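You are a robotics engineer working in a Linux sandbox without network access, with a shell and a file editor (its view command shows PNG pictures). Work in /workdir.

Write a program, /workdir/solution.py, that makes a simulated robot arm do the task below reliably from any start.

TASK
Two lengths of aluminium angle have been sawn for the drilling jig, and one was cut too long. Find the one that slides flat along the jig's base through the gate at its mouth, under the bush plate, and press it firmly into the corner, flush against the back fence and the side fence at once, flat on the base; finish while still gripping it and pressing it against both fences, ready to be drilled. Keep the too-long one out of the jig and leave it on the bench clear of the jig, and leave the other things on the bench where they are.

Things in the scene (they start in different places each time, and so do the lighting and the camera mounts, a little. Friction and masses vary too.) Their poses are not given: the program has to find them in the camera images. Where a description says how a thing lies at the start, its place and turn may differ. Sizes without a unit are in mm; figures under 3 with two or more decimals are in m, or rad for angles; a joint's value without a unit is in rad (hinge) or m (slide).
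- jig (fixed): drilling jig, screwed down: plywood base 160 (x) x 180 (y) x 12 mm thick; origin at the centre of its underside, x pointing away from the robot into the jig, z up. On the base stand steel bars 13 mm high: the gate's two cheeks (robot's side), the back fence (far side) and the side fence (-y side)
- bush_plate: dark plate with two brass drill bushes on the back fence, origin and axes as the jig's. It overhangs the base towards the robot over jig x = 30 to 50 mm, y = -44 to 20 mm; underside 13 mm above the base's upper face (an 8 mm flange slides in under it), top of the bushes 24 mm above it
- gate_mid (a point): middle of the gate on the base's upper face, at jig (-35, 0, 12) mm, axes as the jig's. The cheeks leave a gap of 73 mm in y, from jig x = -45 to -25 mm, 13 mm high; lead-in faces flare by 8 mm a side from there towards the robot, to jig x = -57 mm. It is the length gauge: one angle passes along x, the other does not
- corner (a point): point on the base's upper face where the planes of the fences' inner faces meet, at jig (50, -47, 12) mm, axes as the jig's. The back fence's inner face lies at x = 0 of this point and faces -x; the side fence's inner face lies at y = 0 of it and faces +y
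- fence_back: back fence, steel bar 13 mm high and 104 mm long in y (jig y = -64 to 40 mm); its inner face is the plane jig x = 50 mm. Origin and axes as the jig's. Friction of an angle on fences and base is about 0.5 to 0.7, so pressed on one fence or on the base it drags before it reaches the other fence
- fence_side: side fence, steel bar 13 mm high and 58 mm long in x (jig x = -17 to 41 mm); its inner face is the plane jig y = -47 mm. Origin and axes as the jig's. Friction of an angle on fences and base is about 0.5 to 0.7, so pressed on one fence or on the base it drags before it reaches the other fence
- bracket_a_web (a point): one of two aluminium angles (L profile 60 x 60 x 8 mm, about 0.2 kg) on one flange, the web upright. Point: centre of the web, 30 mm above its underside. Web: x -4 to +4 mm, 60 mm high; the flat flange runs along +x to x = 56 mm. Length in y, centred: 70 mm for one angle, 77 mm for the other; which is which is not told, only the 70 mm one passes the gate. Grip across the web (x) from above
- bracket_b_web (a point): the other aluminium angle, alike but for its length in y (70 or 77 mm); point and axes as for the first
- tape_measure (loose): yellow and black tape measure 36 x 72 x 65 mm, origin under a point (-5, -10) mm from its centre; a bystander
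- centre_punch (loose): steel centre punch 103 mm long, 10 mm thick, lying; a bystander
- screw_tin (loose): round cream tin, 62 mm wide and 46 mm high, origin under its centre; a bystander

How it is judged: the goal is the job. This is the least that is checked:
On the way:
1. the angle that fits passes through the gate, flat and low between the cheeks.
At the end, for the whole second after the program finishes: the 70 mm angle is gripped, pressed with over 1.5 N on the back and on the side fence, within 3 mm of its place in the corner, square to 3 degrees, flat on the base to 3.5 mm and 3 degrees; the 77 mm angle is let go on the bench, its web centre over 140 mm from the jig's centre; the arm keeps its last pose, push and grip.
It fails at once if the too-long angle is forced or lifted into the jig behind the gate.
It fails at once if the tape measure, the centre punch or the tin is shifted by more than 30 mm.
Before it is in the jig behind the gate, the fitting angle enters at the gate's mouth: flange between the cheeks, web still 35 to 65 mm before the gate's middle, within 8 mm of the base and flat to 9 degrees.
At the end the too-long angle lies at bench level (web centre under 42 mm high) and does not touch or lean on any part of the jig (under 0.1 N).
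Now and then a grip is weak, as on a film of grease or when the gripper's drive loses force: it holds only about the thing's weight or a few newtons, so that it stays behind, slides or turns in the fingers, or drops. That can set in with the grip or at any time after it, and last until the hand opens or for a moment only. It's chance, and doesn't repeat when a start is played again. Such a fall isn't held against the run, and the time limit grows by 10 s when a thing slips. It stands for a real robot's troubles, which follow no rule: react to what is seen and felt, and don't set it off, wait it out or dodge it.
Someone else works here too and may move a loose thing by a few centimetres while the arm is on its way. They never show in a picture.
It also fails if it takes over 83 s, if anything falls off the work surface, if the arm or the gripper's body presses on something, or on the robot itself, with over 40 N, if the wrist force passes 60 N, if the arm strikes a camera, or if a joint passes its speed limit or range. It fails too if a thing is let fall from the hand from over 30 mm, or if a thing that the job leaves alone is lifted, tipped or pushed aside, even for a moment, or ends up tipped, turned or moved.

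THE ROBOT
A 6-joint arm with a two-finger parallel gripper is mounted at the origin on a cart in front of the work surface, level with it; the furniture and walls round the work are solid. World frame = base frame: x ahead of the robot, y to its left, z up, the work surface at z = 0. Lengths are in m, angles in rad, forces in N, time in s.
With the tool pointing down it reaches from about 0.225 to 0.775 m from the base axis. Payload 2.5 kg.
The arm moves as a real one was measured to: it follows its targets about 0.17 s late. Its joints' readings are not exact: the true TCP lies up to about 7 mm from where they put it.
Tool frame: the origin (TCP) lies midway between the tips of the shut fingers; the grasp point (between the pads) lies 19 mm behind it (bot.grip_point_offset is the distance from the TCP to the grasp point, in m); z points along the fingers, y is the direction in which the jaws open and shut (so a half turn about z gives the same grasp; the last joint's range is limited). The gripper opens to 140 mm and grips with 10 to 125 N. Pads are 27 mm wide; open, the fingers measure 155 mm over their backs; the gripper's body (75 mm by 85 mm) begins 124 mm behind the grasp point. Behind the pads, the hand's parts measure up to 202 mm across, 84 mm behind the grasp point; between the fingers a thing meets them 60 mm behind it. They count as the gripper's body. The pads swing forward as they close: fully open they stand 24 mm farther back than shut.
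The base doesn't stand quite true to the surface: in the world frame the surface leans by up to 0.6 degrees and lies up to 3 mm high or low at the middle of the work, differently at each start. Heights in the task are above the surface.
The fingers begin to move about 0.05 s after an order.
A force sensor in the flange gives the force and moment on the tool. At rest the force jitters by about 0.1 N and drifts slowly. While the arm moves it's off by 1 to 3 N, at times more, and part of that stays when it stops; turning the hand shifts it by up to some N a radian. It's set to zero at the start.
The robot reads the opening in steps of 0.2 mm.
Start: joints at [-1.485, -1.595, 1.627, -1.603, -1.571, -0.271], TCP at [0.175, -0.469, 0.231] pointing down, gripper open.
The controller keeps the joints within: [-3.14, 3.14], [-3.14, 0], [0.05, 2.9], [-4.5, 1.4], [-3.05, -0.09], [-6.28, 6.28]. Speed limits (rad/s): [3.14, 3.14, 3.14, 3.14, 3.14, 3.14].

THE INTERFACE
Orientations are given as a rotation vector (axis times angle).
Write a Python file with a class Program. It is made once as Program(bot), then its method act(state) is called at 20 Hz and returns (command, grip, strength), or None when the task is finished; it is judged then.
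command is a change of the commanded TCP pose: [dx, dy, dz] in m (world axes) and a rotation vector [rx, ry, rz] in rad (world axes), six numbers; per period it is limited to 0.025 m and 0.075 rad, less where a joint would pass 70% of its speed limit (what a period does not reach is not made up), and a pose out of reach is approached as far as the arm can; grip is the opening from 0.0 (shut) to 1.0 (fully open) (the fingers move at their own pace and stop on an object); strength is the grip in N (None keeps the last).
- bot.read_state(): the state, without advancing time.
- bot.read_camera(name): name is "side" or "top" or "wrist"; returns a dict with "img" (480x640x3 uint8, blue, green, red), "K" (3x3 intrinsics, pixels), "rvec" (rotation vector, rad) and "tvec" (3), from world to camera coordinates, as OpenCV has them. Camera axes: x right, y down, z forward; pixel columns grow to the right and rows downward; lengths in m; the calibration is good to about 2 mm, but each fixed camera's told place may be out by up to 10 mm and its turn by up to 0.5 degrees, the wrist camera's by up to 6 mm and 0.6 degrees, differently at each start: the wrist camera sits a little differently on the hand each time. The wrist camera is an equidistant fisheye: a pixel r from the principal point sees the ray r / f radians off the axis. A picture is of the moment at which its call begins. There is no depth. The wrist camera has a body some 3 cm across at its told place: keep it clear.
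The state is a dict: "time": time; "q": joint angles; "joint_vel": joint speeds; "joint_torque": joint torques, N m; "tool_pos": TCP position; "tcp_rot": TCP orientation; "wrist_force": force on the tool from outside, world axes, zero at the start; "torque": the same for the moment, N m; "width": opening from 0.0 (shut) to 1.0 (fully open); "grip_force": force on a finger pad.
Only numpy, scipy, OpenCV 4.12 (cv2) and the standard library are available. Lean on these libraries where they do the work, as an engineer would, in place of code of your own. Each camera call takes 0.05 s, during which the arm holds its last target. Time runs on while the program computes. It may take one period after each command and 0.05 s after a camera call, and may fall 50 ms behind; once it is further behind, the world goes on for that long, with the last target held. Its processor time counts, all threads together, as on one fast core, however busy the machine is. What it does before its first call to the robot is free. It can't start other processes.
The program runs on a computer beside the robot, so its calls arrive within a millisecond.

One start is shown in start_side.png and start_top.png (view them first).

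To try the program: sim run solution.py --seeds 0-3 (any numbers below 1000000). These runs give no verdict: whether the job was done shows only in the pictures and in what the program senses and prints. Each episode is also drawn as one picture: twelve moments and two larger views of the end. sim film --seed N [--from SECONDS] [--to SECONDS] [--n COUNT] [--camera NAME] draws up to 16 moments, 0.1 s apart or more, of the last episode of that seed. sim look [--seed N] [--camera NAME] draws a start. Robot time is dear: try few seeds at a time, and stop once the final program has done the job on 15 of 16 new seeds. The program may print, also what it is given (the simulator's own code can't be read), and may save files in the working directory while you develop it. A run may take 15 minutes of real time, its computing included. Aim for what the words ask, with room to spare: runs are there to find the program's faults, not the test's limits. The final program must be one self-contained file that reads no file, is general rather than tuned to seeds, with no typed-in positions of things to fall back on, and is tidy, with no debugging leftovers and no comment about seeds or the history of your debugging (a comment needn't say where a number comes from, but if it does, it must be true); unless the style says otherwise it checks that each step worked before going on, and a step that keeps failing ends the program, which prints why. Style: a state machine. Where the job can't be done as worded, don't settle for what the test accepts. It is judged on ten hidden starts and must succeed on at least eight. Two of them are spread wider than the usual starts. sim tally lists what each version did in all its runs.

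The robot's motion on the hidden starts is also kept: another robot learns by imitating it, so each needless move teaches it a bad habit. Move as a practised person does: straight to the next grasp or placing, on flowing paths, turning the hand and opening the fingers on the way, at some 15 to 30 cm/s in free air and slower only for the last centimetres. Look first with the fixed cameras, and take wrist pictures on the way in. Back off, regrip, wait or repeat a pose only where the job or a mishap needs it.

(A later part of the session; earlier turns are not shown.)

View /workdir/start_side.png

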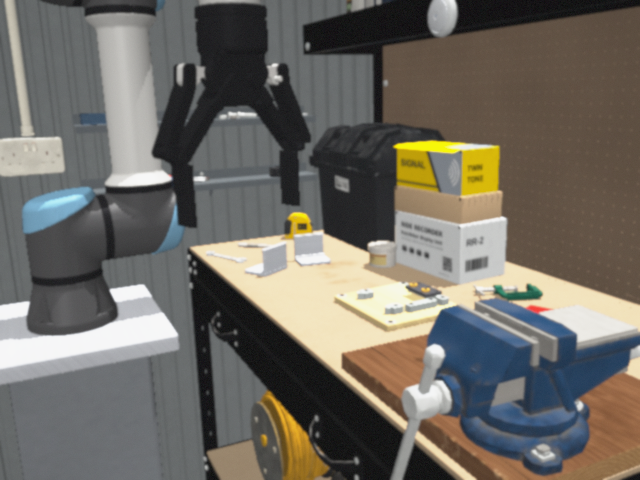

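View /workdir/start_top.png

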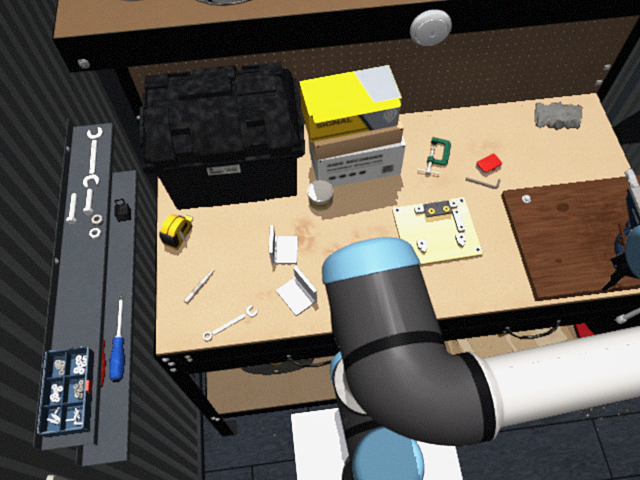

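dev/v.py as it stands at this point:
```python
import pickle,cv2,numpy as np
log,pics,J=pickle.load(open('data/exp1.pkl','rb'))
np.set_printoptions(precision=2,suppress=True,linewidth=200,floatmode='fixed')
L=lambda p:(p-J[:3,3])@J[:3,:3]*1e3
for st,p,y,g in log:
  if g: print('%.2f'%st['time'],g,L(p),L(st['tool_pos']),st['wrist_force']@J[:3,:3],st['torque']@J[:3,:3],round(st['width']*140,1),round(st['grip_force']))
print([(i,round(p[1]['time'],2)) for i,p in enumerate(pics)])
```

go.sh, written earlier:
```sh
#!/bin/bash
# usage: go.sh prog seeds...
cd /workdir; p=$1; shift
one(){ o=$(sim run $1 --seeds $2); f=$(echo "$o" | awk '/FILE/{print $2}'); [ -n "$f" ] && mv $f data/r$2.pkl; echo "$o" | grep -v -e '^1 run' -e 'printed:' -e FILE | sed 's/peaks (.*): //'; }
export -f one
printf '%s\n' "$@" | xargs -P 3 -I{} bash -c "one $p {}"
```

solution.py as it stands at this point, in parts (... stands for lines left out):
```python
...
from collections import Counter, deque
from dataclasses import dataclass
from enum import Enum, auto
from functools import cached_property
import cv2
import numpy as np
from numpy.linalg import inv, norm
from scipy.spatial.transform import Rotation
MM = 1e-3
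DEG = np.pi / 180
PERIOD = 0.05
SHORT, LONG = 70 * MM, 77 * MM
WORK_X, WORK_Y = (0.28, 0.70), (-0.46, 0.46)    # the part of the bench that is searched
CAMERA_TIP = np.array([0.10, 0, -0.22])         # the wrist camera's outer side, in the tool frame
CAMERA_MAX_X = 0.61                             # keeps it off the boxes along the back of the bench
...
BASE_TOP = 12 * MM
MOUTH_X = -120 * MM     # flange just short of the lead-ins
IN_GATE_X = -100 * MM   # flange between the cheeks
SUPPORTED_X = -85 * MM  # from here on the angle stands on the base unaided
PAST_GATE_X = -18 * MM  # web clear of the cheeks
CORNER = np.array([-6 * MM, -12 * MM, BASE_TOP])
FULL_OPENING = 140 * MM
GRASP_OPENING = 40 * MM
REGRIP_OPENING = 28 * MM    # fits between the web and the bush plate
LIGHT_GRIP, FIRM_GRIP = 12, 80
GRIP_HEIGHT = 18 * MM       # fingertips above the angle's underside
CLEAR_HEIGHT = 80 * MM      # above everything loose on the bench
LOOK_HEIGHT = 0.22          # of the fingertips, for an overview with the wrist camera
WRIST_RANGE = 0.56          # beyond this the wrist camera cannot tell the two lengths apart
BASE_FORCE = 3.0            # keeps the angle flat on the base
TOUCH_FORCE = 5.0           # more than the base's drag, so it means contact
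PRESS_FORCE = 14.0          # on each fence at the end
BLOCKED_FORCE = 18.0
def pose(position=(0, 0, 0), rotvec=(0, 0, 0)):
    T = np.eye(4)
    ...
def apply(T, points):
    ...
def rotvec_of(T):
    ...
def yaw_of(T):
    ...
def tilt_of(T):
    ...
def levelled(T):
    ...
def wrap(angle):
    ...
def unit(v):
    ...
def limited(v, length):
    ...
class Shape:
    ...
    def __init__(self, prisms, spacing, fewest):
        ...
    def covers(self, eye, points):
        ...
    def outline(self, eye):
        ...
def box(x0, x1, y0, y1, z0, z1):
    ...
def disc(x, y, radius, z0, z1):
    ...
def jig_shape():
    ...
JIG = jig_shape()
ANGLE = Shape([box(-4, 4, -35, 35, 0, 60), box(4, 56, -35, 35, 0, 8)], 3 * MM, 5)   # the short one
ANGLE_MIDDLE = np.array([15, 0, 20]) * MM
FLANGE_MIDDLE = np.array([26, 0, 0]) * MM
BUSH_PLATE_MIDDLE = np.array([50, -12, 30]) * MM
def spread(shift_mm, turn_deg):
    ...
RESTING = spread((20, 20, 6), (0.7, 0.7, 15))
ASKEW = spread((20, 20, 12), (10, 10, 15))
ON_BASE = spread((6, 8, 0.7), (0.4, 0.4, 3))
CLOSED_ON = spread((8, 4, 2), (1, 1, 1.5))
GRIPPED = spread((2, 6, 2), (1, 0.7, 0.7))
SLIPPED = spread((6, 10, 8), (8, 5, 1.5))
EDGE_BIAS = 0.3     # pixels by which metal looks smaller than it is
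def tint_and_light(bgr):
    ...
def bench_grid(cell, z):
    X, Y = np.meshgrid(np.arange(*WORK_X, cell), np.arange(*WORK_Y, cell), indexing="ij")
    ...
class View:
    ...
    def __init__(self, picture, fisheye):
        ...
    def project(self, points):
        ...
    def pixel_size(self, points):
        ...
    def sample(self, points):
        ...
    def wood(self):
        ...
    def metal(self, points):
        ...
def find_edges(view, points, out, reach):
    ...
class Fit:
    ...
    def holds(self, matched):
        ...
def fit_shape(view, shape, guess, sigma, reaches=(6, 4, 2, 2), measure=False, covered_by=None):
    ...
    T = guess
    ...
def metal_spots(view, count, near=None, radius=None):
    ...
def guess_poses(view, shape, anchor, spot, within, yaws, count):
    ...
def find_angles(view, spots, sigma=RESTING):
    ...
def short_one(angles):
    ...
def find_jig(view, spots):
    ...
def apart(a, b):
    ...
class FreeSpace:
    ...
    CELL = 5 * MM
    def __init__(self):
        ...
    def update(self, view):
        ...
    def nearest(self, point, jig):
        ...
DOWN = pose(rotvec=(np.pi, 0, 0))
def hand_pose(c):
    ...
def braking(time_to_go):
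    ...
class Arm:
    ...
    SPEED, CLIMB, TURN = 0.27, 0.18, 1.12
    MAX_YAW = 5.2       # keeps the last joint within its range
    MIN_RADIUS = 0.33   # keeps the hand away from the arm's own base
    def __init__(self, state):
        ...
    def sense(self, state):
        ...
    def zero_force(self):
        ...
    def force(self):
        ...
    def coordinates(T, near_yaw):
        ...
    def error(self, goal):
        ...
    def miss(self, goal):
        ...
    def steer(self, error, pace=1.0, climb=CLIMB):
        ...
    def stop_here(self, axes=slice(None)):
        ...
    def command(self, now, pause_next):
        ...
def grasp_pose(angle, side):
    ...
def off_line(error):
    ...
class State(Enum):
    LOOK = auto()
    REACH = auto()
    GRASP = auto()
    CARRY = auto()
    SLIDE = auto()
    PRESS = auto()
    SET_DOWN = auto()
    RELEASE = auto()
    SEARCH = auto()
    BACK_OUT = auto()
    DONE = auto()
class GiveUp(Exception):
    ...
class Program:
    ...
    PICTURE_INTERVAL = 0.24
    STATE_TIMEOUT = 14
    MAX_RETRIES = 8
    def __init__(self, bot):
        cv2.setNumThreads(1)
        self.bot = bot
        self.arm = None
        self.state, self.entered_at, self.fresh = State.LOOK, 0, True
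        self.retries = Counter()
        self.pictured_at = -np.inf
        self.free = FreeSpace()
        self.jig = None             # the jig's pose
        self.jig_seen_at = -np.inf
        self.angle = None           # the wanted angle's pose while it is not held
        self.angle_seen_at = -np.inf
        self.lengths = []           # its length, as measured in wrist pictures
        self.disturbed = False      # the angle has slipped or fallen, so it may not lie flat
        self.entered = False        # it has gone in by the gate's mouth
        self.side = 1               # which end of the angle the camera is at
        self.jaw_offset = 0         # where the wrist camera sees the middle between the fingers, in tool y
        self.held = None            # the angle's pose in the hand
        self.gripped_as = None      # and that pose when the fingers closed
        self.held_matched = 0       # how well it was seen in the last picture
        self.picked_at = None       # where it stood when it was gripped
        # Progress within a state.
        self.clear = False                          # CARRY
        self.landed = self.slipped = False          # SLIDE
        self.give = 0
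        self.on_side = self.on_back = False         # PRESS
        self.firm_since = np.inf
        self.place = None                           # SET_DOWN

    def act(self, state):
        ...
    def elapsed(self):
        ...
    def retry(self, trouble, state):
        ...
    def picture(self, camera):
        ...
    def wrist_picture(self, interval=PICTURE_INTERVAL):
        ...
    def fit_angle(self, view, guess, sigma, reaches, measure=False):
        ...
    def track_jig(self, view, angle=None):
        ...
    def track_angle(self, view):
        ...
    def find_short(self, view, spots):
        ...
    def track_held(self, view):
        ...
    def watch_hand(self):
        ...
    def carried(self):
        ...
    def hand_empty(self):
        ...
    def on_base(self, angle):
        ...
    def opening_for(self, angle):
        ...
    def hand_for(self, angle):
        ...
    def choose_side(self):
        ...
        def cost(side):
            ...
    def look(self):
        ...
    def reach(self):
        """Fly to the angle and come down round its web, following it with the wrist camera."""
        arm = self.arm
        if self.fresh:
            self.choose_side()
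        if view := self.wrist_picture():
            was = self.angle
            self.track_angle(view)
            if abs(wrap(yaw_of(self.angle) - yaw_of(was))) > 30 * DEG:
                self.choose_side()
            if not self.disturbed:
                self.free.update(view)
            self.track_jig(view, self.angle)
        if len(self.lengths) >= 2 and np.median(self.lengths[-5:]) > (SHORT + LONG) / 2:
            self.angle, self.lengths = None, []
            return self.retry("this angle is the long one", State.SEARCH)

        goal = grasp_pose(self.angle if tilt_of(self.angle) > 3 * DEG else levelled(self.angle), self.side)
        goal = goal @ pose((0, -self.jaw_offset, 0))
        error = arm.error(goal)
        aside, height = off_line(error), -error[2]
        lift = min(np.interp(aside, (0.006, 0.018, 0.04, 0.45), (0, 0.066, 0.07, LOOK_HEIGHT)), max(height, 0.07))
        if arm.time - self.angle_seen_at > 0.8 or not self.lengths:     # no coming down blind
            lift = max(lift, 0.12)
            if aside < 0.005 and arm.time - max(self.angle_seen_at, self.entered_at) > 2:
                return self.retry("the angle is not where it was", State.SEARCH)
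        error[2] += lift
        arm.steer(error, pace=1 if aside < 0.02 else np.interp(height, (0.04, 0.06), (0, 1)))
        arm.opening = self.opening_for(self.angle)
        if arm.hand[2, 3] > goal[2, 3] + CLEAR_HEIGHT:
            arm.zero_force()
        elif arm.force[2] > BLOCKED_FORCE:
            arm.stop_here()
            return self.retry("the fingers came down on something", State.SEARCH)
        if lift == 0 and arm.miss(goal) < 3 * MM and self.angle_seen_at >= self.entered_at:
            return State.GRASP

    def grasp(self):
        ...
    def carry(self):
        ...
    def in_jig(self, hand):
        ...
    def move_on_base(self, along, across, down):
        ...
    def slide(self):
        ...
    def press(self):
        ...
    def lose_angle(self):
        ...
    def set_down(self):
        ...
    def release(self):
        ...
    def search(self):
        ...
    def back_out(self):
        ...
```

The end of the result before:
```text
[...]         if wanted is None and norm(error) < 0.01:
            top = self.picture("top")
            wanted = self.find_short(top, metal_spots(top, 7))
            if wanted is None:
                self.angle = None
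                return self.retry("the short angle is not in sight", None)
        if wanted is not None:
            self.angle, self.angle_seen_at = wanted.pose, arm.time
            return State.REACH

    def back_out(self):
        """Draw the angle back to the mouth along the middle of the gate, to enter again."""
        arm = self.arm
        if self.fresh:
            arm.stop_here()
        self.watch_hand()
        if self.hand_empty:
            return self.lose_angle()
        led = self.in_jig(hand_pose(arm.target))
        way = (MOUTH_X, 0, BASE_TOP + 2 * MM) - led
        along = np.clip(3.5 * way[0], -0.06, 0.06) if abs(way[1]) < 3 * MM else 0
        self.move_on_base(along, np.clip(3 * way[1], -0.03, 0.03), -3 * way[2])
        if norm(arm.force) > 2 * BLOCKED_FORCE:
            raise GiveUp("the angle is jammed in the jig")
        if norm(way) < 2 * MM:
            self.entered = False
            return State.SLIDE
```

```bash
cd /workdir && md5sum solution.py && for s in 100 101 102; do sim run solution.py --seeds $s > /tmp/out$s.txt 2>&1 & done; wait; cat /tmp/out10[012].txt
```

```text
5e9b082255d75914b8e085d7d767e2ba  solution.py
seed 100: ran (14.33 s, 0.63 s of it while the program computed)
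  peaks (forces smoothed over 0.04 s; joint_speed as a share of its limit): {'wrist_N': 21.15, 'joint_speed': 0.52}
  printed:
    3.7 s, REACH: the angle is not where it was
    seated with 12 N on the back fence and 13 N on the side fence, 0.3 mm and 0.4 degrees off
seed 100 drawn, picture: /workdir/pics/film_83_100.png
1 run
seed 101: ran (14.1 s, 0.25 s of it while the program computed)
  peaks (forces smoothed over 0.04 s; joint_speed as a share of its limit): {'wrist_N': 19.92, 'joint_speed': 0.34}
  printed:
    seated with 13 N on the back fence and 13 N on the side fence, 0.5 mm and 0.5 degrees off
seed 101 drawn, picture: /workdir/pics/film_81_101.png
1 run
seed 102: ran (13.67 s, 0.23 s of it while the program computed)
  peaks (forces smoothed over 0.04 s; joint_speed as a share of its limit): {'wrist_N': 21.6, 'joint_speed': 0.52}; upsets: ['bracket_b was moved 26 mm at 2.6 s']
  printed:
    seated with 13 N on the back fence and 14 N on the side fence, 0.1 mm and 0.7 degrees off
seed 102 drawn, picture: /workdir/pics/film_82_102.png
1 run
```

View /workdir/pics/film_83_100.png

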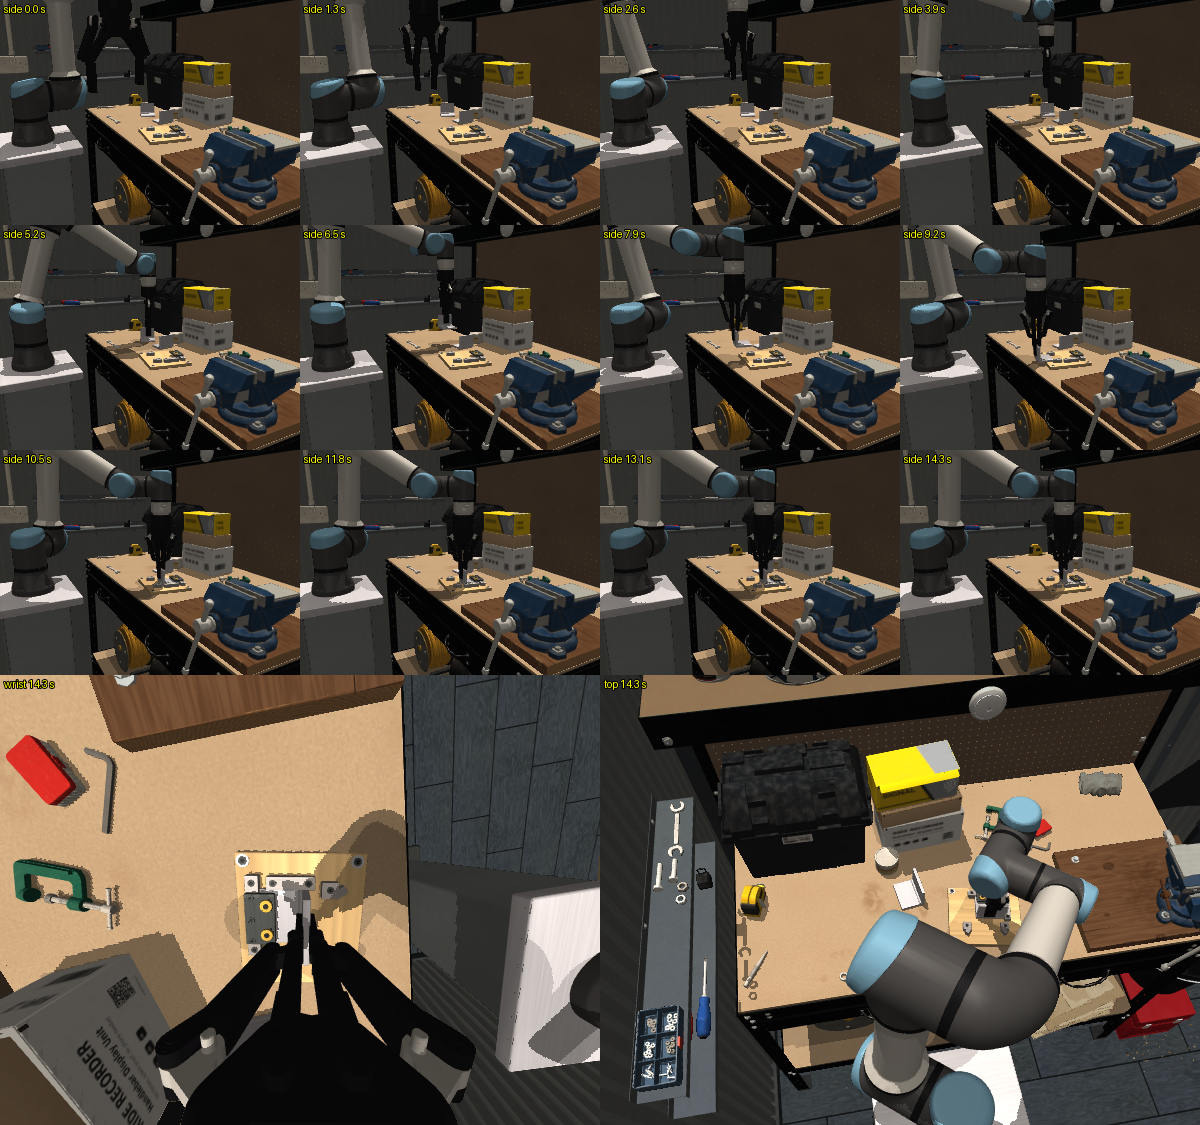

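```bash
cd /workdir && cat dev/wrap.py && cat dev/show.py && dev/go.sh dev/wrap.py 100 && ls data/r100 | head
```

```text
import sys,pickle,time,importlib.util,numpy as np
sp=importlib.util.spec_from_file_location('solution','/workdir/solution.py');S=importlib.util.module_from_spec(sp);sys.modules['solution']=S;sp.loader.exec_module(S)
class Bot:
    def __init__(s,b): s.b=b;s.pics=[];s.d='/workdir/data/n%d'%time.time_ns();import os;os.mkdir(s.d);s.f=open(s.d+'/log','wb');print('FILE',s.d)
    def read_state(s): return s.b.read_state()
    def read_camera(s,n):
        st=s.b.read_state();c=s.b.read_camera(n);s.pics.append(0);pickle.dump((n,st,c),open(s.d+'/p%03d'%len(s.pics),'wb'));return c
class Program:
    def __init__(s,bot):
        s.bot=Bot(bot);s.p=S.Program(s.bot);s.log=[];s.last=None
    FAULT=None
    def fault(s,st):
        if not s.FAULT: return False
        state,when,dur,gap=s.FAULT;p=s.p
        if not hasattr(s,'t0') and p.arm and p.state.name==state and when(p): s.t0=st['time'];print('inject at %.1f'%s.t0)
        if hasattr(s,'t0') and p.arm.opening>0: s.over=True
        return hasattr(s,'t0') and not hasattr(s,'over') and st['time']<s.t0+dur
    def act(s,st):
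        p=s.p;t=time.process_time()
        if hasattr(s,'end'):
            s.hold.append((st['wrist_force']-p.arm.offset)@p.jig[:3,:3])
            if st['time']<s.end+1.1: return np.zeros(6),0,None
            print('hold',np.round(s.hold[1],1),np.round(np.mean(s.hold[-4:],0),1),'g',round(st['grip_force']));return None
        try:
            f=s.fault(st)
            if f or st['time']<getattr(s,'fake',0): st=dict(st,grip_force=80.)
            if f: s.fake=st['time']+.3
            r=p.act(st)
            if f and r and p.arm.opening==0: r=(r[0],s.FAULT[3]/140,r[2])
        except Exception:
            import traceback;print(traceback.format_exc());r=None
        a=p.arm
        s.log.append(dict(st=st,state=p.state.name,sent=a.sent.copy(),target=a.target.copy(),cpu=time.process_time()-t,angle=p.angle,jig=p.jig,held=p.held,off=getattr(a,'offset',np.zeros(3)),opening=a.opening,side=p.side,hm=p.held_matched,ga=p.gripped_as,L=list(p.lengths),pic=len(s.bot.pics)))
        pickle.dump(s.log[-1],s.bot.f);s.bot.f.flush()
        if p.state.name!=s.last: s.last=p.state.name;s.tr=getattr(s,'tr','')+'%s %.1f  '%(s.last,st['time'])
        if r is None or st['time']>80:
            print(s.tr);print('L',np.round(np.array(p.lengths)*1e3,1))
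            if p.state.name!='DONE': return None
            s.end=s.bot.read_state()['time'];s.hold=[];return np.zeros(6),0,None
        return r
import sys,pickle,numpy as np;sys.path.insert(0,'.')
import solution as S
np.set_printoptions(precision=1,suppress=True,linewidth=200,floatmode='fixed')
import ld;log,pics=ld.load(sys.argv[1]);t0,t1=float(sys.argv[2]),float(sys.argv[3]);k=int(sys.argv[4]) if len(sys.argv)>4 else 1
f=lambda v:' '.join('%6.1f'%x for x in v)
for r in log[::k]:
    st=r['st']
    if not t0<=st['time']<=t1: continue
    H=S.pose(st['tool_pos'],st['tcp_rot']);J=r['jig'] if r['jig'] is not None else np.eye(4)
    s='%5.2f %-8s'%(st['time'],r['state'])+f(st['tool_pos']*1e3)+' %5.0f'%np.degrees(S.yaw_of(H))+' F'+f((st['wrist_force']-r['off'])@J[:3,:3])+' w%5.1f g%3.0f c%3.0f'%(st['width']*140,st['grip_force'],r['cpu']*1e3)
    if r['state'] in('REACH','SEARCH','GRASP','RELEASE'):
        if r['angle'] is not None: s+=' A'+f(r['angle'][:3,3]*1e3)+' %.1f t%.1f'%(np.degrees(S.yaw_of(r['angle'])),np.degrees(S.tilt_of(r['angle'])))
    elif r['held'] is not None:
        D=S.grasp_pose(np.eye(4),r['side'])@r['held'];E=S.inv(J)@H@r['held']
        s+=' H'+f(D[:3,3]*1e3)+f(np.degrees(S.rotvec_of(D)))+' J'+f(E[:3,3]*1e3)+' %.1f'%np.degrees(S.yaw_of(E))+' m%.2f'%r.get('hm',0)
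    print(s)
seed 100: ran (14.97 s, 0.72 s of it while the program computed)
  {'wrist_N': 21.16, 'joint_speed': 0.52}
    seated with 12 N on the back fence and 13 N on the side fence, 0.4 mm and 0.6 degrees off
    REACH 0.0  GRASP 4.8  CARRY 5.0  SLIDE 8.0  PRESS 10.3  DONE 12.5  
    L [67.2 69.8 69.9 69.9 69.9]
    hold [-13.3  13.6   7.6] [-13.2  13.6   7.5] g 79
seed 100 drawn, picture: /workdir/pics/film_84_100.png
log
p001
p002
p003
p004
p005
p006
p007
p008
p009
```

```bash
cd /workdir && python3 dev/show.py 100 0 5.2 1; cat dev/ld.py; python3 - <<'E'
import sys;sys.path.insert(0,'dev');sys.path.insert(0,'.')
import ld,numpy as np
log,pics=ld.load('100')
for r in log:
    if r['st']['time']<5: print(round(r['st']['time'],2),r['pic'],np.round(np.array(r['L'])*1e3,1))
E
```

```text
 0.00 REACH    174.6 -468.5  231.2   -70 F   0.0    0.0    0.0 w140.0 g  0 c502 A 549.1  139.0    1.3 -111.9 t0.3
 0.53 REACH    174.7 -468.4  231.2   -70 F  -0.1   -0.4    0.1 w140.0 g  0 c124 A 549.1  139.0    1.3 -111.9 t0.3
 0.70 REACH    178.0 -463.0  231.2   -71 F  -0.6   -0.4    0.0 w101.1 g  0 c  1 A 549.1  139.0    1.3 -111.9 t0.3
 0.75 REACH    179.6 -460.4  231.1   -72 F  -1.4   -0.8   -0.0 w 88.6 g  0 c  1 A 549.1  139.0    1.3 -111.9 t0.3
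 0.80 REACH    182.6 -455.7  231.1   -73 F  -0.2   -0.6   -0.0 w 75.9 g  0 c121 A 549.1  139.0    1.3 -111.9 t0.3
 0.97 REACH    194.8 -436.2  231.4   -79 F   0.1    0.5    0.0 w 40.2 g  0 c  1 A 549.1  139.0    1.3 -111.9 t0.3
 1.02 REACH    197.8 -431.3  231.3   -80 F  -0.4   -0.6    0.0 w 40.0 g  0 c  1 A 549.1  139.0    1.3 -111.9 t0.3
 1.07 REACH    202.9 -423.2  231.2   -82 F   0.0    0.0   -0.6 w 40.0 g  0 c119 A 549.1  139.0    1.3 -111.9 t0.3
 1.23 REACH    220.8 -394.3  231.5   -88 F   0.9    1.4    0.7 w 40.0 g  0 c  1 A 549.1  139.0    1.3 -111.9 t0.3
 1.28 REACH    224.2 -388.6  231.4   -89 F  -0.1   -0.6    0.5 w 40.0 g  0 c  1 A 549.1  139.0    1.3 -111.9 t0.3
 1.33 REACH    229.3 -380.4  231.2   -91 F  -0.0   -0.6   -0.8 w 40.0 g  0 c122 A 549.1  139.0    1.3 -111.9 t0.3
 1.50 REACH    246.7 -352.4  231.4   -97 F  -0.1    0.6    0.4 w 40.0 g  0 c  1 A 549.1  139.0    1.3 -111.9 t0.3
 1.55 REACH    250.0 -346.9  231.3   -98 F  -1.0   -0.5    0.2 w 40.0 g  0 c  1 A 549.1  139.0    1.3 -111.9 t0.3
 1.60 REACH    254.9 -339.0  231.2  -100 F  -1.2   -0.4    0.1 w 40.0 g  0 c124 A 549.1  139.0    1.3 -111.9 t0.3
 1.77 REACH    271.5 -312.0  231.4  -105 F  -0.8    0.6    0.4 w 40.0 g  0 c  1 A 549.1  139.0    1.3 -111.9 t0.3
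 1.82 REACH    274.8 -306.7  231.3  -107 F  -0.8   -0.7   -0.4 w 40.0 g  0 c  1 A 549.1  139.0    1.3 -111.9 t0.3
 1.87 REACH    279.5 -299.0  231.2  -108 F   0.1   -0.4   -1.1 w 40.0 g  0 c101 A 549.1  139.0    1.3 -111.9 t0.3
 1.97 REACH    291.2 -280.4  231.2  -112 F   1.0    2.2    0.2 w 40.0 g  0 c  1 A 549.1  139.0    1.3 -111.9 t0.3
 2.02 REACH    296.2 -272.1  231.2  -114 F   0.5    0.1    0.6 w 40.0 g  0 c  1 A 549.1  139.0    1.3 -111.9 t0.3
 2.07 REACH    302.1 -262.8  231.2  -116 F  -0.3    0.5    0.4 w 40.0 g  0 c  1 A 549.1  139.0    1.3 -111.9 t0.3
 2.12 REACH    308.8 -252.1  231.2  -118 F  -0.2    0.0   -0.4 w 40.0 g  0 c 16 A 549.1  139.0    1.3 -111.9 t0.3
 2.22 REACH    322.1 -230.6  231.3  -123 F  -0.5    0.8    0.4 w 40.0 g  0 c  1 A 549.1  139.0    1.3 -111.9 t0.3
 2.27 REACH    327.4 -221.9  231.2  -125 F  -0.4   -0.3   -0.2 w 40.0 g  0 c  1 A 549.1  139.0    1.3 -111.9 t0.3
 2.32 REACH    333.4 -212.3  231.2  -127 F  -1.0    0.4    0.2 w 40.0 g  0 c  1 A 549.1  139.0    1.3 -111.9 t0.3
 2.37 REACH    340.1 -201.5  231.1  -129 F  -0.7    0.0    0.5 w 40.0 g  0 c 16 A 549.1  139.0    1.3 -111.9 t0.3
 2.47 REACH    353.3 -180.0  230.3  -134 F   0.5    0.9   -0.4 w 40.0 g  0 c  1 A 549.1  139.0    1.3 -111.9 t0.3
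 2.52 REACH    358.7 -171.2  229.6  -136 F   0.2   -0.1   -0.1 w 40.0 g  0 c  1 A 549.1  139.0    1.3 -111.9 t0.3
 2.57 REACH    364.7 -161.6  228.3  -138 F   0.2    0.2   -0.2 w 40.0 g  0 c  1 A 549.1  139.0    1.3 -111.9 t0.3
 2.62 REACH    371.5 -150.8  226.3  -140 F  -0.1   -0.5   -0.5 w 40.0 g  0 c 14 A 549.1  139.0    1.3 -111.9 t0.3
 2.72 REACH    384.8 -128.9  221.2  -145 F  -0.1    0.4    0.2 w 40.0 g  0 c  1 A 549.1  139.0    1.3 -111.9 t0.3
 2.77 REACH    390.3 -119.9  218.8  -147 F  -0.7   -0.1    0.4 w 40.0 g  0 c  1 A 549.1  139.0    1.3 -111.9 t0.3
 2.82 REACH    396.5 -110.1  215.8  -149 F   0.4    0.8    0.8 w 40.0 g  0 c  1 A 549.1  139.0    1.3 -111.9 t0.3
 2.87 REACH    403.5  -99.0  212.0  -151 F  -0.2   -0.2    0.2 w 40.0 g  0 c 16 A 549.1  139.0    1.3 -111.9 t0.3
 2.97 REACH    417.3  -76.4  203.6  -156 F  -0.2    0.9   -0.6 w 40.0 g  0 c  1 A 549.1  139.0    1.3 -111.9 t0.3
 3.02 REACH    422.9  -67.1  200.0  -158 F  -0.3   -0.4    0.4 w 40.0 g  0 c  1 A 549.1  139.0    1.3 -111.9 t0.3
 3.07 REACH    429.4  -56.9  195.8  -160 F  -0.2   -1.0    0.0 w 40.0 g  0 c  1 A 549.1  139.0    1.3 -111.9 t0.3
 3.12 REACH    436.7  -45.3  191.0  -163 F   0.5   -0.3    0.6 w 40.0 g  0 c 35 A 549.1  139.0    1.3 -111.9 t0.3
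 3.22 REACH    451.1  -21.7  180.7  -168 F   1.0    1.3   -0.5 w 40.0 g  0 c  1 A 549.1  139.0    1.3 -111.9 t0.3
 3.27 REACH    457.0  -11.9  176.5  -170 F  -0.1    0.6   -0.2 w 40.0 g  0 c  1 A 549.1  139.0    1.3 -111.9 t0.3
 3.32 REACH    463.8   -1.0  172.2  -172 F  -0.4    0.7   -0.7 w 40.0 g  0 c  1 A 549.1  139.0    1.3 -111.9 t0.3
 3.37 REACH    471.5   11.1  167.6  -175 F  -0.1    1.1   -0.2 w 40.0 g  0 c 75 A 549.1  139.0    1.3 -111.9 t0.3
 3.47 REACH    486.7   36.1  158.9  -180 F   0.3    0.5   -0.3 w 40.0 g  0 c  1 A 549.1  139.0    1.3 -111.9 t0.3
 3.52 REACH    492.9   46.4  155.7   178 F  -0.2   -0.2    0.2 w 40.0 g  0 c  1 A 549.1  139.0    1.3 -111.9 t0.3
 3.57 REACH    500.1   57.9  152.8   175 F  -0.3   -0.2    0.2 w 40.0 g  0 c  1 A 549.1  139.0    1.3 -111.9 t0.3
 3.62 REACH    508.3   70.9  149.9   172 F  -0.6   -0.7    1.2 w 40.0 g  0 c 54 A 563.7  152.5   13.5 -114.3 t0.8
 3.72 REACH    524.6   97.4  144.8   167 F  -0.3    0.8   -0.3 w 40.0 g  0 c  1 A 563.7  152.5   13.5 -114.3 t0.8
 3.77 REACH    531.7  108.4  142.2   165 F   0.3    0.4    0.1 w 40.0 g  0 c  2 A 563.7  152.5   13.5 -114.3 t0.8
 3.82 REACH    539.5  119.5  138.3   162 F   0.4    1.8    0.4 w 40.0 g  0 c  1 A 563.7  152.5   13.5 -114.3 t0.8
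 3.87 REACH    546.4  129.0  133.1   160 F   0.4    1.9    0.5 w 40.0 g  0 c 53 A 563.6  151.9    6.0 -113.1 t0.3
 3.97 REACH    555.4  141.6  118.6   158 F   0.1    0.5   -1.1 w 40.0 g  0 c  1 A 563.6  151.9    6.0 -113.1 t0.3
 4.02 REACH    558.1  145.2  111.3   157 F   0.1   -0.2    0.4 w 40.0 g  0 c  1 A 563.6  151.9    6.0 -113.1 t0.3
 4.07 REACH    560.3  147.7  103.0   157 F   0.2   -0.3   -0.2 w 40.0 g  0 c  1 A 563.6  151.9    6.0 -113.1 t0.3
 4.12 REACH    561.6  149.3   94.1   157 F   0.1    0.2   -0.2 w 40.0 g  0 c 20 A 563.0  151.6    4.0 -113.1 t0.3
 4.22 REACH    562.9  150.9   75.9   157 F   0.0   -0.4   -1.1 w 40.0 g  0 c  2 A 563.0  151.6    4.0 -113.1 t0.3
 4.27 REACH    563.2  151.3   68.4   157 F   0.1   -1.3   -0.2 w 40.0 g  0 c  1 A 563.0  151.6    4.0 -113.1 t0.3
 4.32 REACH    563.3  151.5   60.9   157 F   0.3   -0.6   -0.6 w 40.0 g  0 c  1 A 563.0  151.6    4.0 -113.1 t0.3
 4.37 REACH    563.2  151.5   53.9   157 F   0.0   -0.9   -0.9 w 40.0 g  0 c 21 A 562.8  151.4    4.0 -113.3 t0.2
 4.47 REACH    563.0  151.6   41.9   157 F   0.2   -0.6   -0.9 w 40.0 g  0 c  1 A 562.8  151.4    4.0 -113.3 t0.2
 4.52 REACH    563.0  151.5   37.6   157 F   0.3   -0.9   -0.8 w 40.0 g  0 c  2 A 562.8  151.4    4.0 -113.3 t0.2
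 4.57 REACH    562.9  151.5   33.7   157 F   0.1   -0.8   -1.4 w 40.0 g  0 c  2 A 562.8  151.4    4.0 -113.3 t0.2
 4.62 REACH    562.8  151.4   30.5   157 F  -0.3   -1.0   -1.6 w 40.0 g  0 c 19 A 562.9  151.3    4.4 -113.3 t0.2
 4.72 REACH    562.7  151.4   26.0   157 F  -0.1   -1.4   -1.5 w 40.0 g  0 c  2 A 562.9  151.3    4.4 -113.3 t0.2
 4.77 GRASP    562.7  151.4   24.7   157 F   0.2   -0.7   -0.6 w 40.0 g  0 c  2 A 562.9  151.3    4.4 -113.3 t0.2
 4.82 GRASP    562.8  151.3   23.8   157 F  -0.3   -0.8   -0.6 w 40.0 g  0 c  1 A 562.9  151.3    4.4 -113.3 t0.2
 4.87 GRASP    562.8  151.3   23.2   157 F   0.0   -1.0   -0.5 w 30.1 g  0 c  1 A 562.9  151.3    4.4 -113.3 t0.2
 4.92 GRASP    562.8  151.3   22.9   157 F  -0.0   -0.9   -0.6 w 17.6 g  0 c  1 A 562.9  151.3    4.4 -113.3 t0.2
 4.97 GRASP    562.9  151.3   22.8   157 F   0.1   -3.1   -0.5 w  7.5 g 15 c  1 A 562.9  151.3    4.4 -113.3 t0.2
 5.02 CARRY    563.2  151.3   23.0   157 F  -0.4    0.5    3.2 w  5.8 g 79 c 14 H   1.3    0.1   -0.3   0.1   -0.3   -0.4 J  29.6  344.5    0.7 -102.7 m0.65
 5.12 CARRY    563.2  151.3   23.0   157 F   0.2    0.8    1.4 w  5.8 g 79 c  1 H   1.3    0.1   -0.3   0.1   -0.3   -0.4 J  29.6  344.5    0.7 -102.7 m0.65
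 5.17 CARRY    562.7  151.3   23.7   157 F  -0.1    0.3   -4.4 w  5.8 g 78 c  1 H   1.3    0.1   -0.3   0.1   -0.3   -0.4 J  29.1  344.4    1.4 -102.8 m0.65
import pickle,glob
def load(k):
    f=open(f'/workdir/data/r{k}/log','rb');log=[]
    while True:
        try: log.append(pickle.load(f))
        except Exception: break
    return log,[pickle.load(open(p,'rb')) for p in sorted(glob.glob(f'/workdir/data/r{k}/p*'))]
0.0 2 []
0.53 3 []
0.7 3 []
0.75 3 []
0.8 4 []
0.97 4 []
1.02 4 []
1.07 5 []
1.23 5 []
1.28 5 []
1.33 6 []
1.5 6 []
1.55 6 []
1.6 7 []
1.77 7 []
1.82 7 []
1.87 8 []
1.97 8 []
2.02 8 []
2.07 8 []
2.12 9 []
2.22 9 []
2.27 9 []
2.32 9 []
2.37 10 []
2.47 10 []
2.52 10 []
2.57 10 []
2.62 11 []
2.72 11 []
2.77 11 []
2.82 11 []
2.87 12 []
2.97 12 []
3.02 12 []
3.07 12 []
3.12 13 []
3.22 13 []
3.27 13 []
3.32 13 []
3.37 14 []
3.47 14 []
3.52 14 []
3.57 14 []
3.62 15 [67.2]
3.72 15 [67.2]
3.77 15 [67.2]
3.82 15 [67.2]
3.87 16 [67.2 69.8]
3.97 16 [67.2 69.8]
4.02 16 [67.2 69.8]
4.07 16 [67.2 69.8]
4.12 17 [67.2 69.8 69.9]
4.22 17 [67.2 69.8 69.9]
4.27 17 [67.2 69.8 69.9]
4.32 17 [67.2 69.8 69.9]
4.37 18 [67.2 69.8 69.9 69.9]
4.47 18 [67.2 69.8 69.9 69.9]
4.52 18 [67.2 69.8 69.9 69.9]
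4.57 18 [67.2 69.8 69.9 69.9]
4.62 19 [67.2 69.8 69.9 69.9 69.9]
4.72 19 [67.2 69.8 69.9 69.9 69.9]
4.77 19 [67.2 69.8 69.9 69.9 69.9]
4.82 19 [67.2 69.8 69.9 69.9 69.9]
4.87 19 [67.2 69.8 69.9 69.9 69.9]
4.92 19 [67.2 69.8 69.9 69.9 69.9]
4.97 19 [67.2 69.8 69.9 69.9 69.9]
```

```bash
cd /workdir && cat > /tmp/v.py <<'E'
import sys;sys.path.insert(0,'dev');sys.path.insert(0,'.')
import ld,numpy as np,cv2,solution as S
log,pics=ld.load('100')
ims=[pics[i][2]['img'] for i in (0,1,8,11,12,13)]
cv2.imwrite('/tmp/m.png',np.vstack([np.hstack(ims[:2]),np.hstack(ims[2:4]),np.hstack(ims[4:])]))
top=S.View(pics[0][2],False)
sp=S.metal_spots(top,8);print(np.round(sp*1e3))
print(S.find_jig(top,sp))
for s in sp:
    for g in S.guess_poses(top,S.JIG,S.BUSH_PLATE_MIDDLE,s,0.066,np.arange(-60,61,6)*S.DEG,1):
        f=S.fit_shape(top,S.JIG,g,S.RESTING);print(s,g[:3,3],f.matched,f.bare)
for f in S.find_angles(top,sp): print(f.pose[:3,3],f.matched,f.length)
print([ (round(r['st']['time'],2), None if r['jig'] is None else np.round(r['jig'][:3,3]*1e3)) for r in log[:40:3]])
A=log[0]['angle'];T=[r for r in log if r['state']=='GRASP'][0]['angle']
for i in range(2,17):
    v=S.View(pics[i][2],True)
    f=S.fit_shape(v,S.ANGLE,S.levelled(A),S.RESTING,(10,5,3,2,2),True)
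    g=S.fit_shape(v,S.ANGLE,S.levelled(T),S.RESTING,(10,5,3,2,2),True)
    spots=S.metal_spots(v,2,A[:3,3],0.14)
    print(i,round(pics[i][1]['time'],2),'d %.2f'%S.norm(v.eye-A[:3,3]),'%.2f %.2f'%(f.matched,f.bare),f.length,'| true %.2f %.2f'%(g.matched,g.bare),g.length,np.round(spots[:,:2]*1e3).tolist(),[(round(a.matched,2),a.length) for a in S.find_angles(v,spots)], np.round(v.project(T[:3,3])))
E
python3 /tmp/v.py
```

View /tmp/m.png

```text
[[ 525.  115.   20.]
 [ 660.   25.   20.]
 [ 555.  -15.   20.]
 [ 510. -220.   20.]
 [ 410.  -20.   20.]
 [ 425. -175.   20.]
 [ 320. -190.   20.]]
None
[0.525 0.115 0.02 ] [5.16001399e-01 1.64495049e-01 2.77555756e-17] 0.14404157920451754 0.6851851851851852
[0.54912132 0.13904229 0.00134943] 0.9388887215617178 0.06943729505133393
[ 0.55670365 -0.04496088  0.00152289] 0.7793867873413287 None
[(0.0, None), (0.75, None), (1.02, None), (1.28, None), (1.55, None), (1.82, None), (2.02, array([ 469., -181.,    2.])), (2.22, array([ 469., -181.,    4.])), (2.37, array([ 469., -182.,    7.])), (2.57, array([ 469., -182.,    7.])), (2.77, array([ 469., -182.,    6.])), (2.97, array([ 469., -182.,    7.])), (3.12, array([ 469., -182.,    7.])), (3.32, array([ 469., -182.,    7.]))]
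2 0.53 d 0.89 0.93 0.01 0.06988437360076753 | true 0.94 0.01 0.0698935661717091 [[580.0, 200.0], [535.0, 95.0]] [(np.float64(0.94), np.float64(0.06998416794764838))] [ 49. 427.]
3 0.8 d 0.88 0.71 0.02 0.06414490501242376 | true 0.71 0.02 0.06415999342000318 [[540.0, 95.0], [585.0, 200.0]] [] [ 68. 440.]
4 1.07 d 0.85 0.17 0.06 None | true 0.17 0.03 None [[600.0, 190.0], [435.0, 80.0]] [] [112. 464.]
5 1.33 d 0.82 0.22 0.00 0.07172125331900428 | true 0.07 0.00 None [[540.0, 80.0]] [] [162. 480.]
6 1.6 d 0.78 0.17 0.00 None | true 0.18 0.00 None [[550.0, 95.0], [630.0, 65.0]] [] [210. 488.]
7 1.87 d 0.75 0.02 0.00 None | true 0.01 0.07 None [] [] [256. 487.]
8 2.12 d 0.71 0.00 0.00 None | true 0.00 0.00 None [] [] [306. 476.]
9 2.37 d 0.66 0.00 0.23 None | true 0.00 0.00 None [[435.0, 70.0]] [] [353. 454.]
10 2.62 d 0.62 0.14 0.03 None | true 0.14 0.03 None [[565.0, 100.0]] [] [392. 425.]
11 2.87 d 0.56 0.10 0.00 None | true 0.11 0.00 None [[575.0, 175.0], [480.0, 25.0]] [] [421. 390.]
12 3.12 d 0.50 0.08 0.20 None | true 0.16 0.01 None [[530.0, 125.0]] [] [438. 351.]
13 3.37 d 0.45 0.47 0.00 None | true 0.47 0.00 None [[550.0, 5.0], [540.0, 125.0]] [] [436. 309.]
14 3.62 d 0.40 0.25 0.24 0.062423358744165165 | true 0.73 0.00 0.06703136049635378 [[540.0, 130.0]] [(np.float64(0.73), np.float64(0.06720595603289113))] [407. 266.]
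15 3.87 d 0.37 0.22 0.49 0.0709317927993278 | true 0.71 0.03 0.06957482597566385 [[545.0, 135.0], [550.0, 0.0]] [(np.float64(0.7), np.float64(0.0697999554104774))] [354. 238.]
16 4.12 d 0.33 0.19 0.55 0.07063026529808075 | true 0.92 0.00 0.06995274187209523 [[545.0, 135.0], [545.0, 5.0]] [(np.float64(0.92), np.float64(0.07008755632198187)), (np.float64(0.83), np.float64(0.07727307154716678))] [330. 240.]
```

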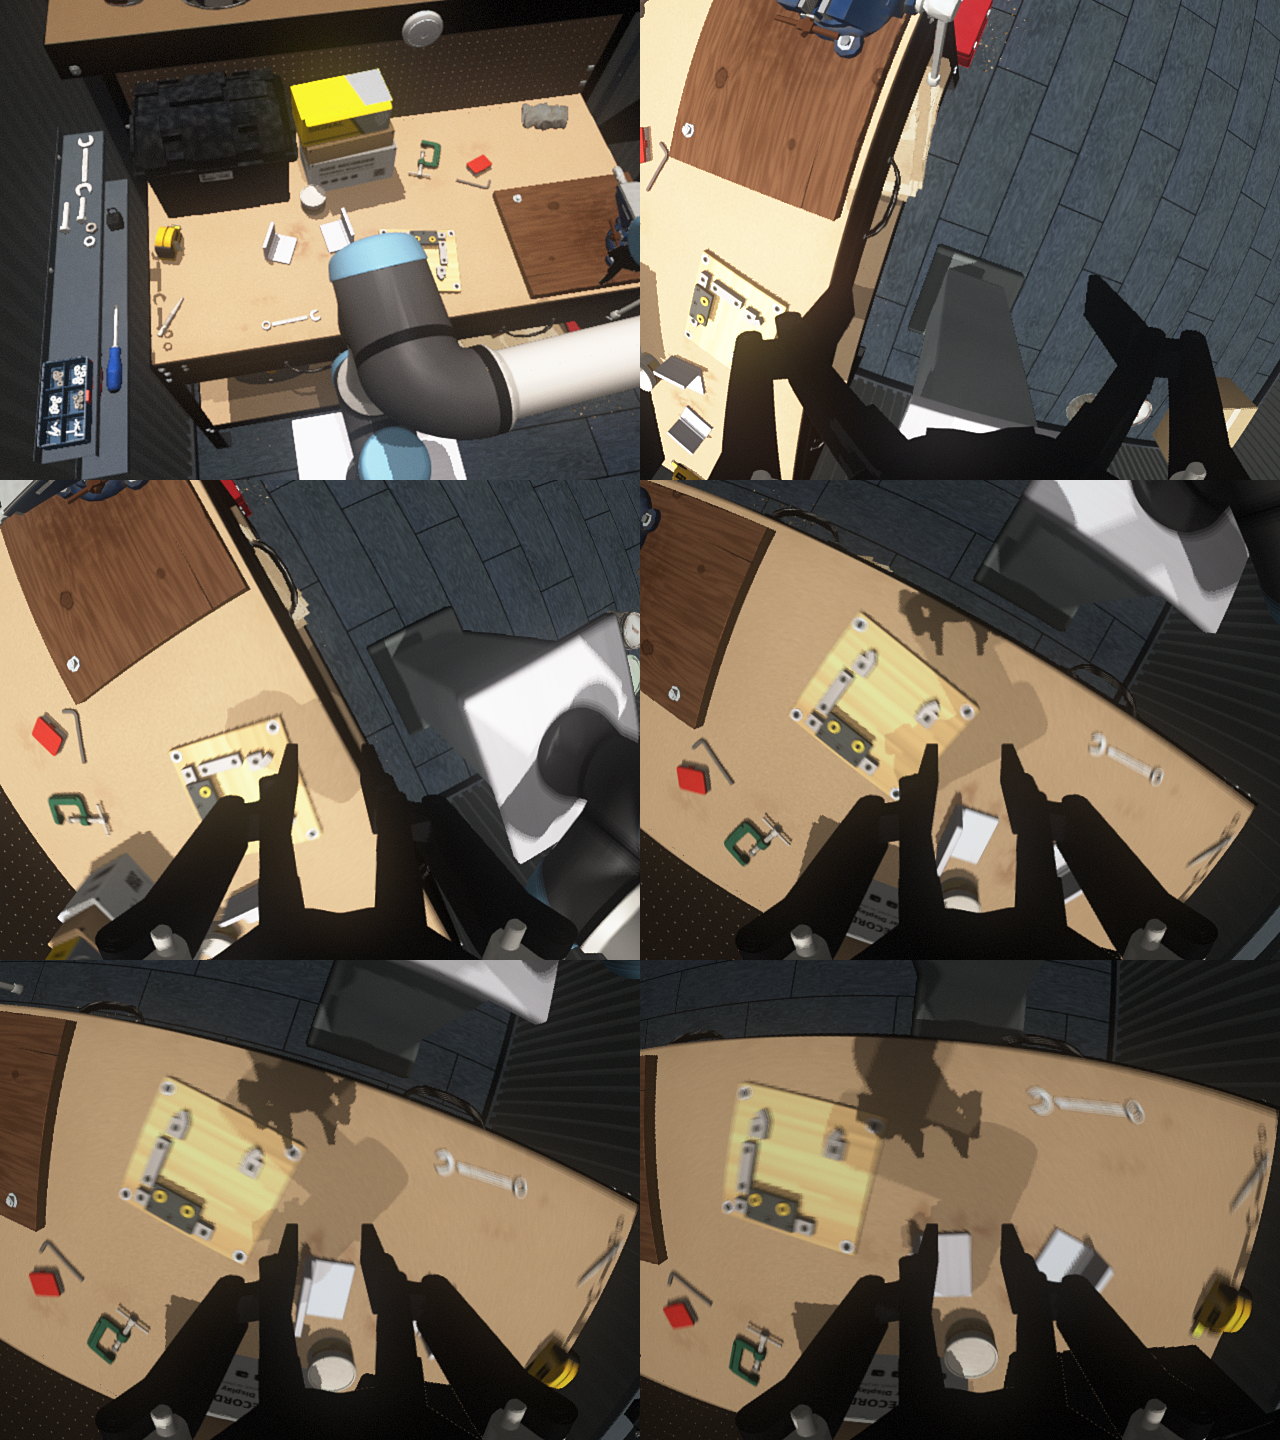

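```bash
cd /workdir && python3 - <<'E'
p='solution.py';s=open(p).read()
old='''        if arm.time - self.angle_seen_at > 0.8 or not self.lengths:     # no coming down blind
            lift = max(lift, 0.12)
            if aside < 0.005 and arm.time - max(self.angle_seen_at, self.entered_at) > 2:
                return self.retry("the angle is not where it was", State.SEARCH)
        error[2] += lift
'''
new='''        blind = arm.time - self.angle_seen_at > 0.8 or not self.lengths
        if blind:       # no coming down until the wrist camera has seen it
            lift = max(lift, 0.12)
        error[2] += lift
        hovering = blind and aside < 0.005 and abs(error[2]) < 0.005 and not self.fresh
        self.hovering_since = min(self.hovering_since, arm.time) if hovering else np.inf
        if arm.time - self.hovering_since > 0.8:
            return self.retry("the angle is not where it was", State.SEARCH)
'''
assert old in s;s=s.replace(old,new)
old='''        self.clear = False                          # CARRY
'''
new='''        self.hovering_since = np.inf                # REACH
'''+old
assert old in s;s=s.replace(old,new)
open(p,'w').write(s)
E
md5sum solution.py; for s in 103 104 105; do sim run solution.py --seeds $s > /tmp/out$s.txt 2>&1 & done; wait; cat /tmp/out10[345].txt
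```

```text
e3a6dba0652367c6d2194c376ad94772  solution.py
seed 103: ran (14.02 s, 0.32 s of it while the program computed)
  peaks (forces smoothed over 0.04 s; joint_speed as a share of its limit): {'wrist_N': 21.93, 'joint_speed': 0.53}; upsets: ['bracket_b was moved 18 mm at 2.9 s']
  printed:
    seated with 13 N on the back fence and 13 N on the side fence, 0.7 mm and 0.9 degrees off
seed 103 drawn, picture: /workdir/pics/film_86_103.png
1 run
seed 104: ran (13.61 s, 0.51 s of it while the program computed)
  peaks (forces smoothed over 0.04 s; joint_speed as a share of its limit): {'wrist_N': 19.55, 'joint_speed': 0.31}
  printed:
    seated with 11 N on the back fence and 12 N on the side fence, 0.4 mm and 0.4 degrees off
seed 104 drawn, picture: /workdir/pics/film_87_104.png
1 run
seed 105: ran (12.91 s, 0.21 s of it while the program computed)
  peaks (forces smoothed over 0.04 s; joint_speed as a share of its limit): {'wrist_N': 20.15, 'joint_speed': 0.24}; upsets: ['bracket_b was moved 29 mm at 2.7 s']
  printed:
    seated with 13 N on the back fence and 13 N on the side fence, 0.4 mm and 0.9 degrees off
seed 105 drawn, picture: /workdir/pics/film_85_105.png
1 run
```

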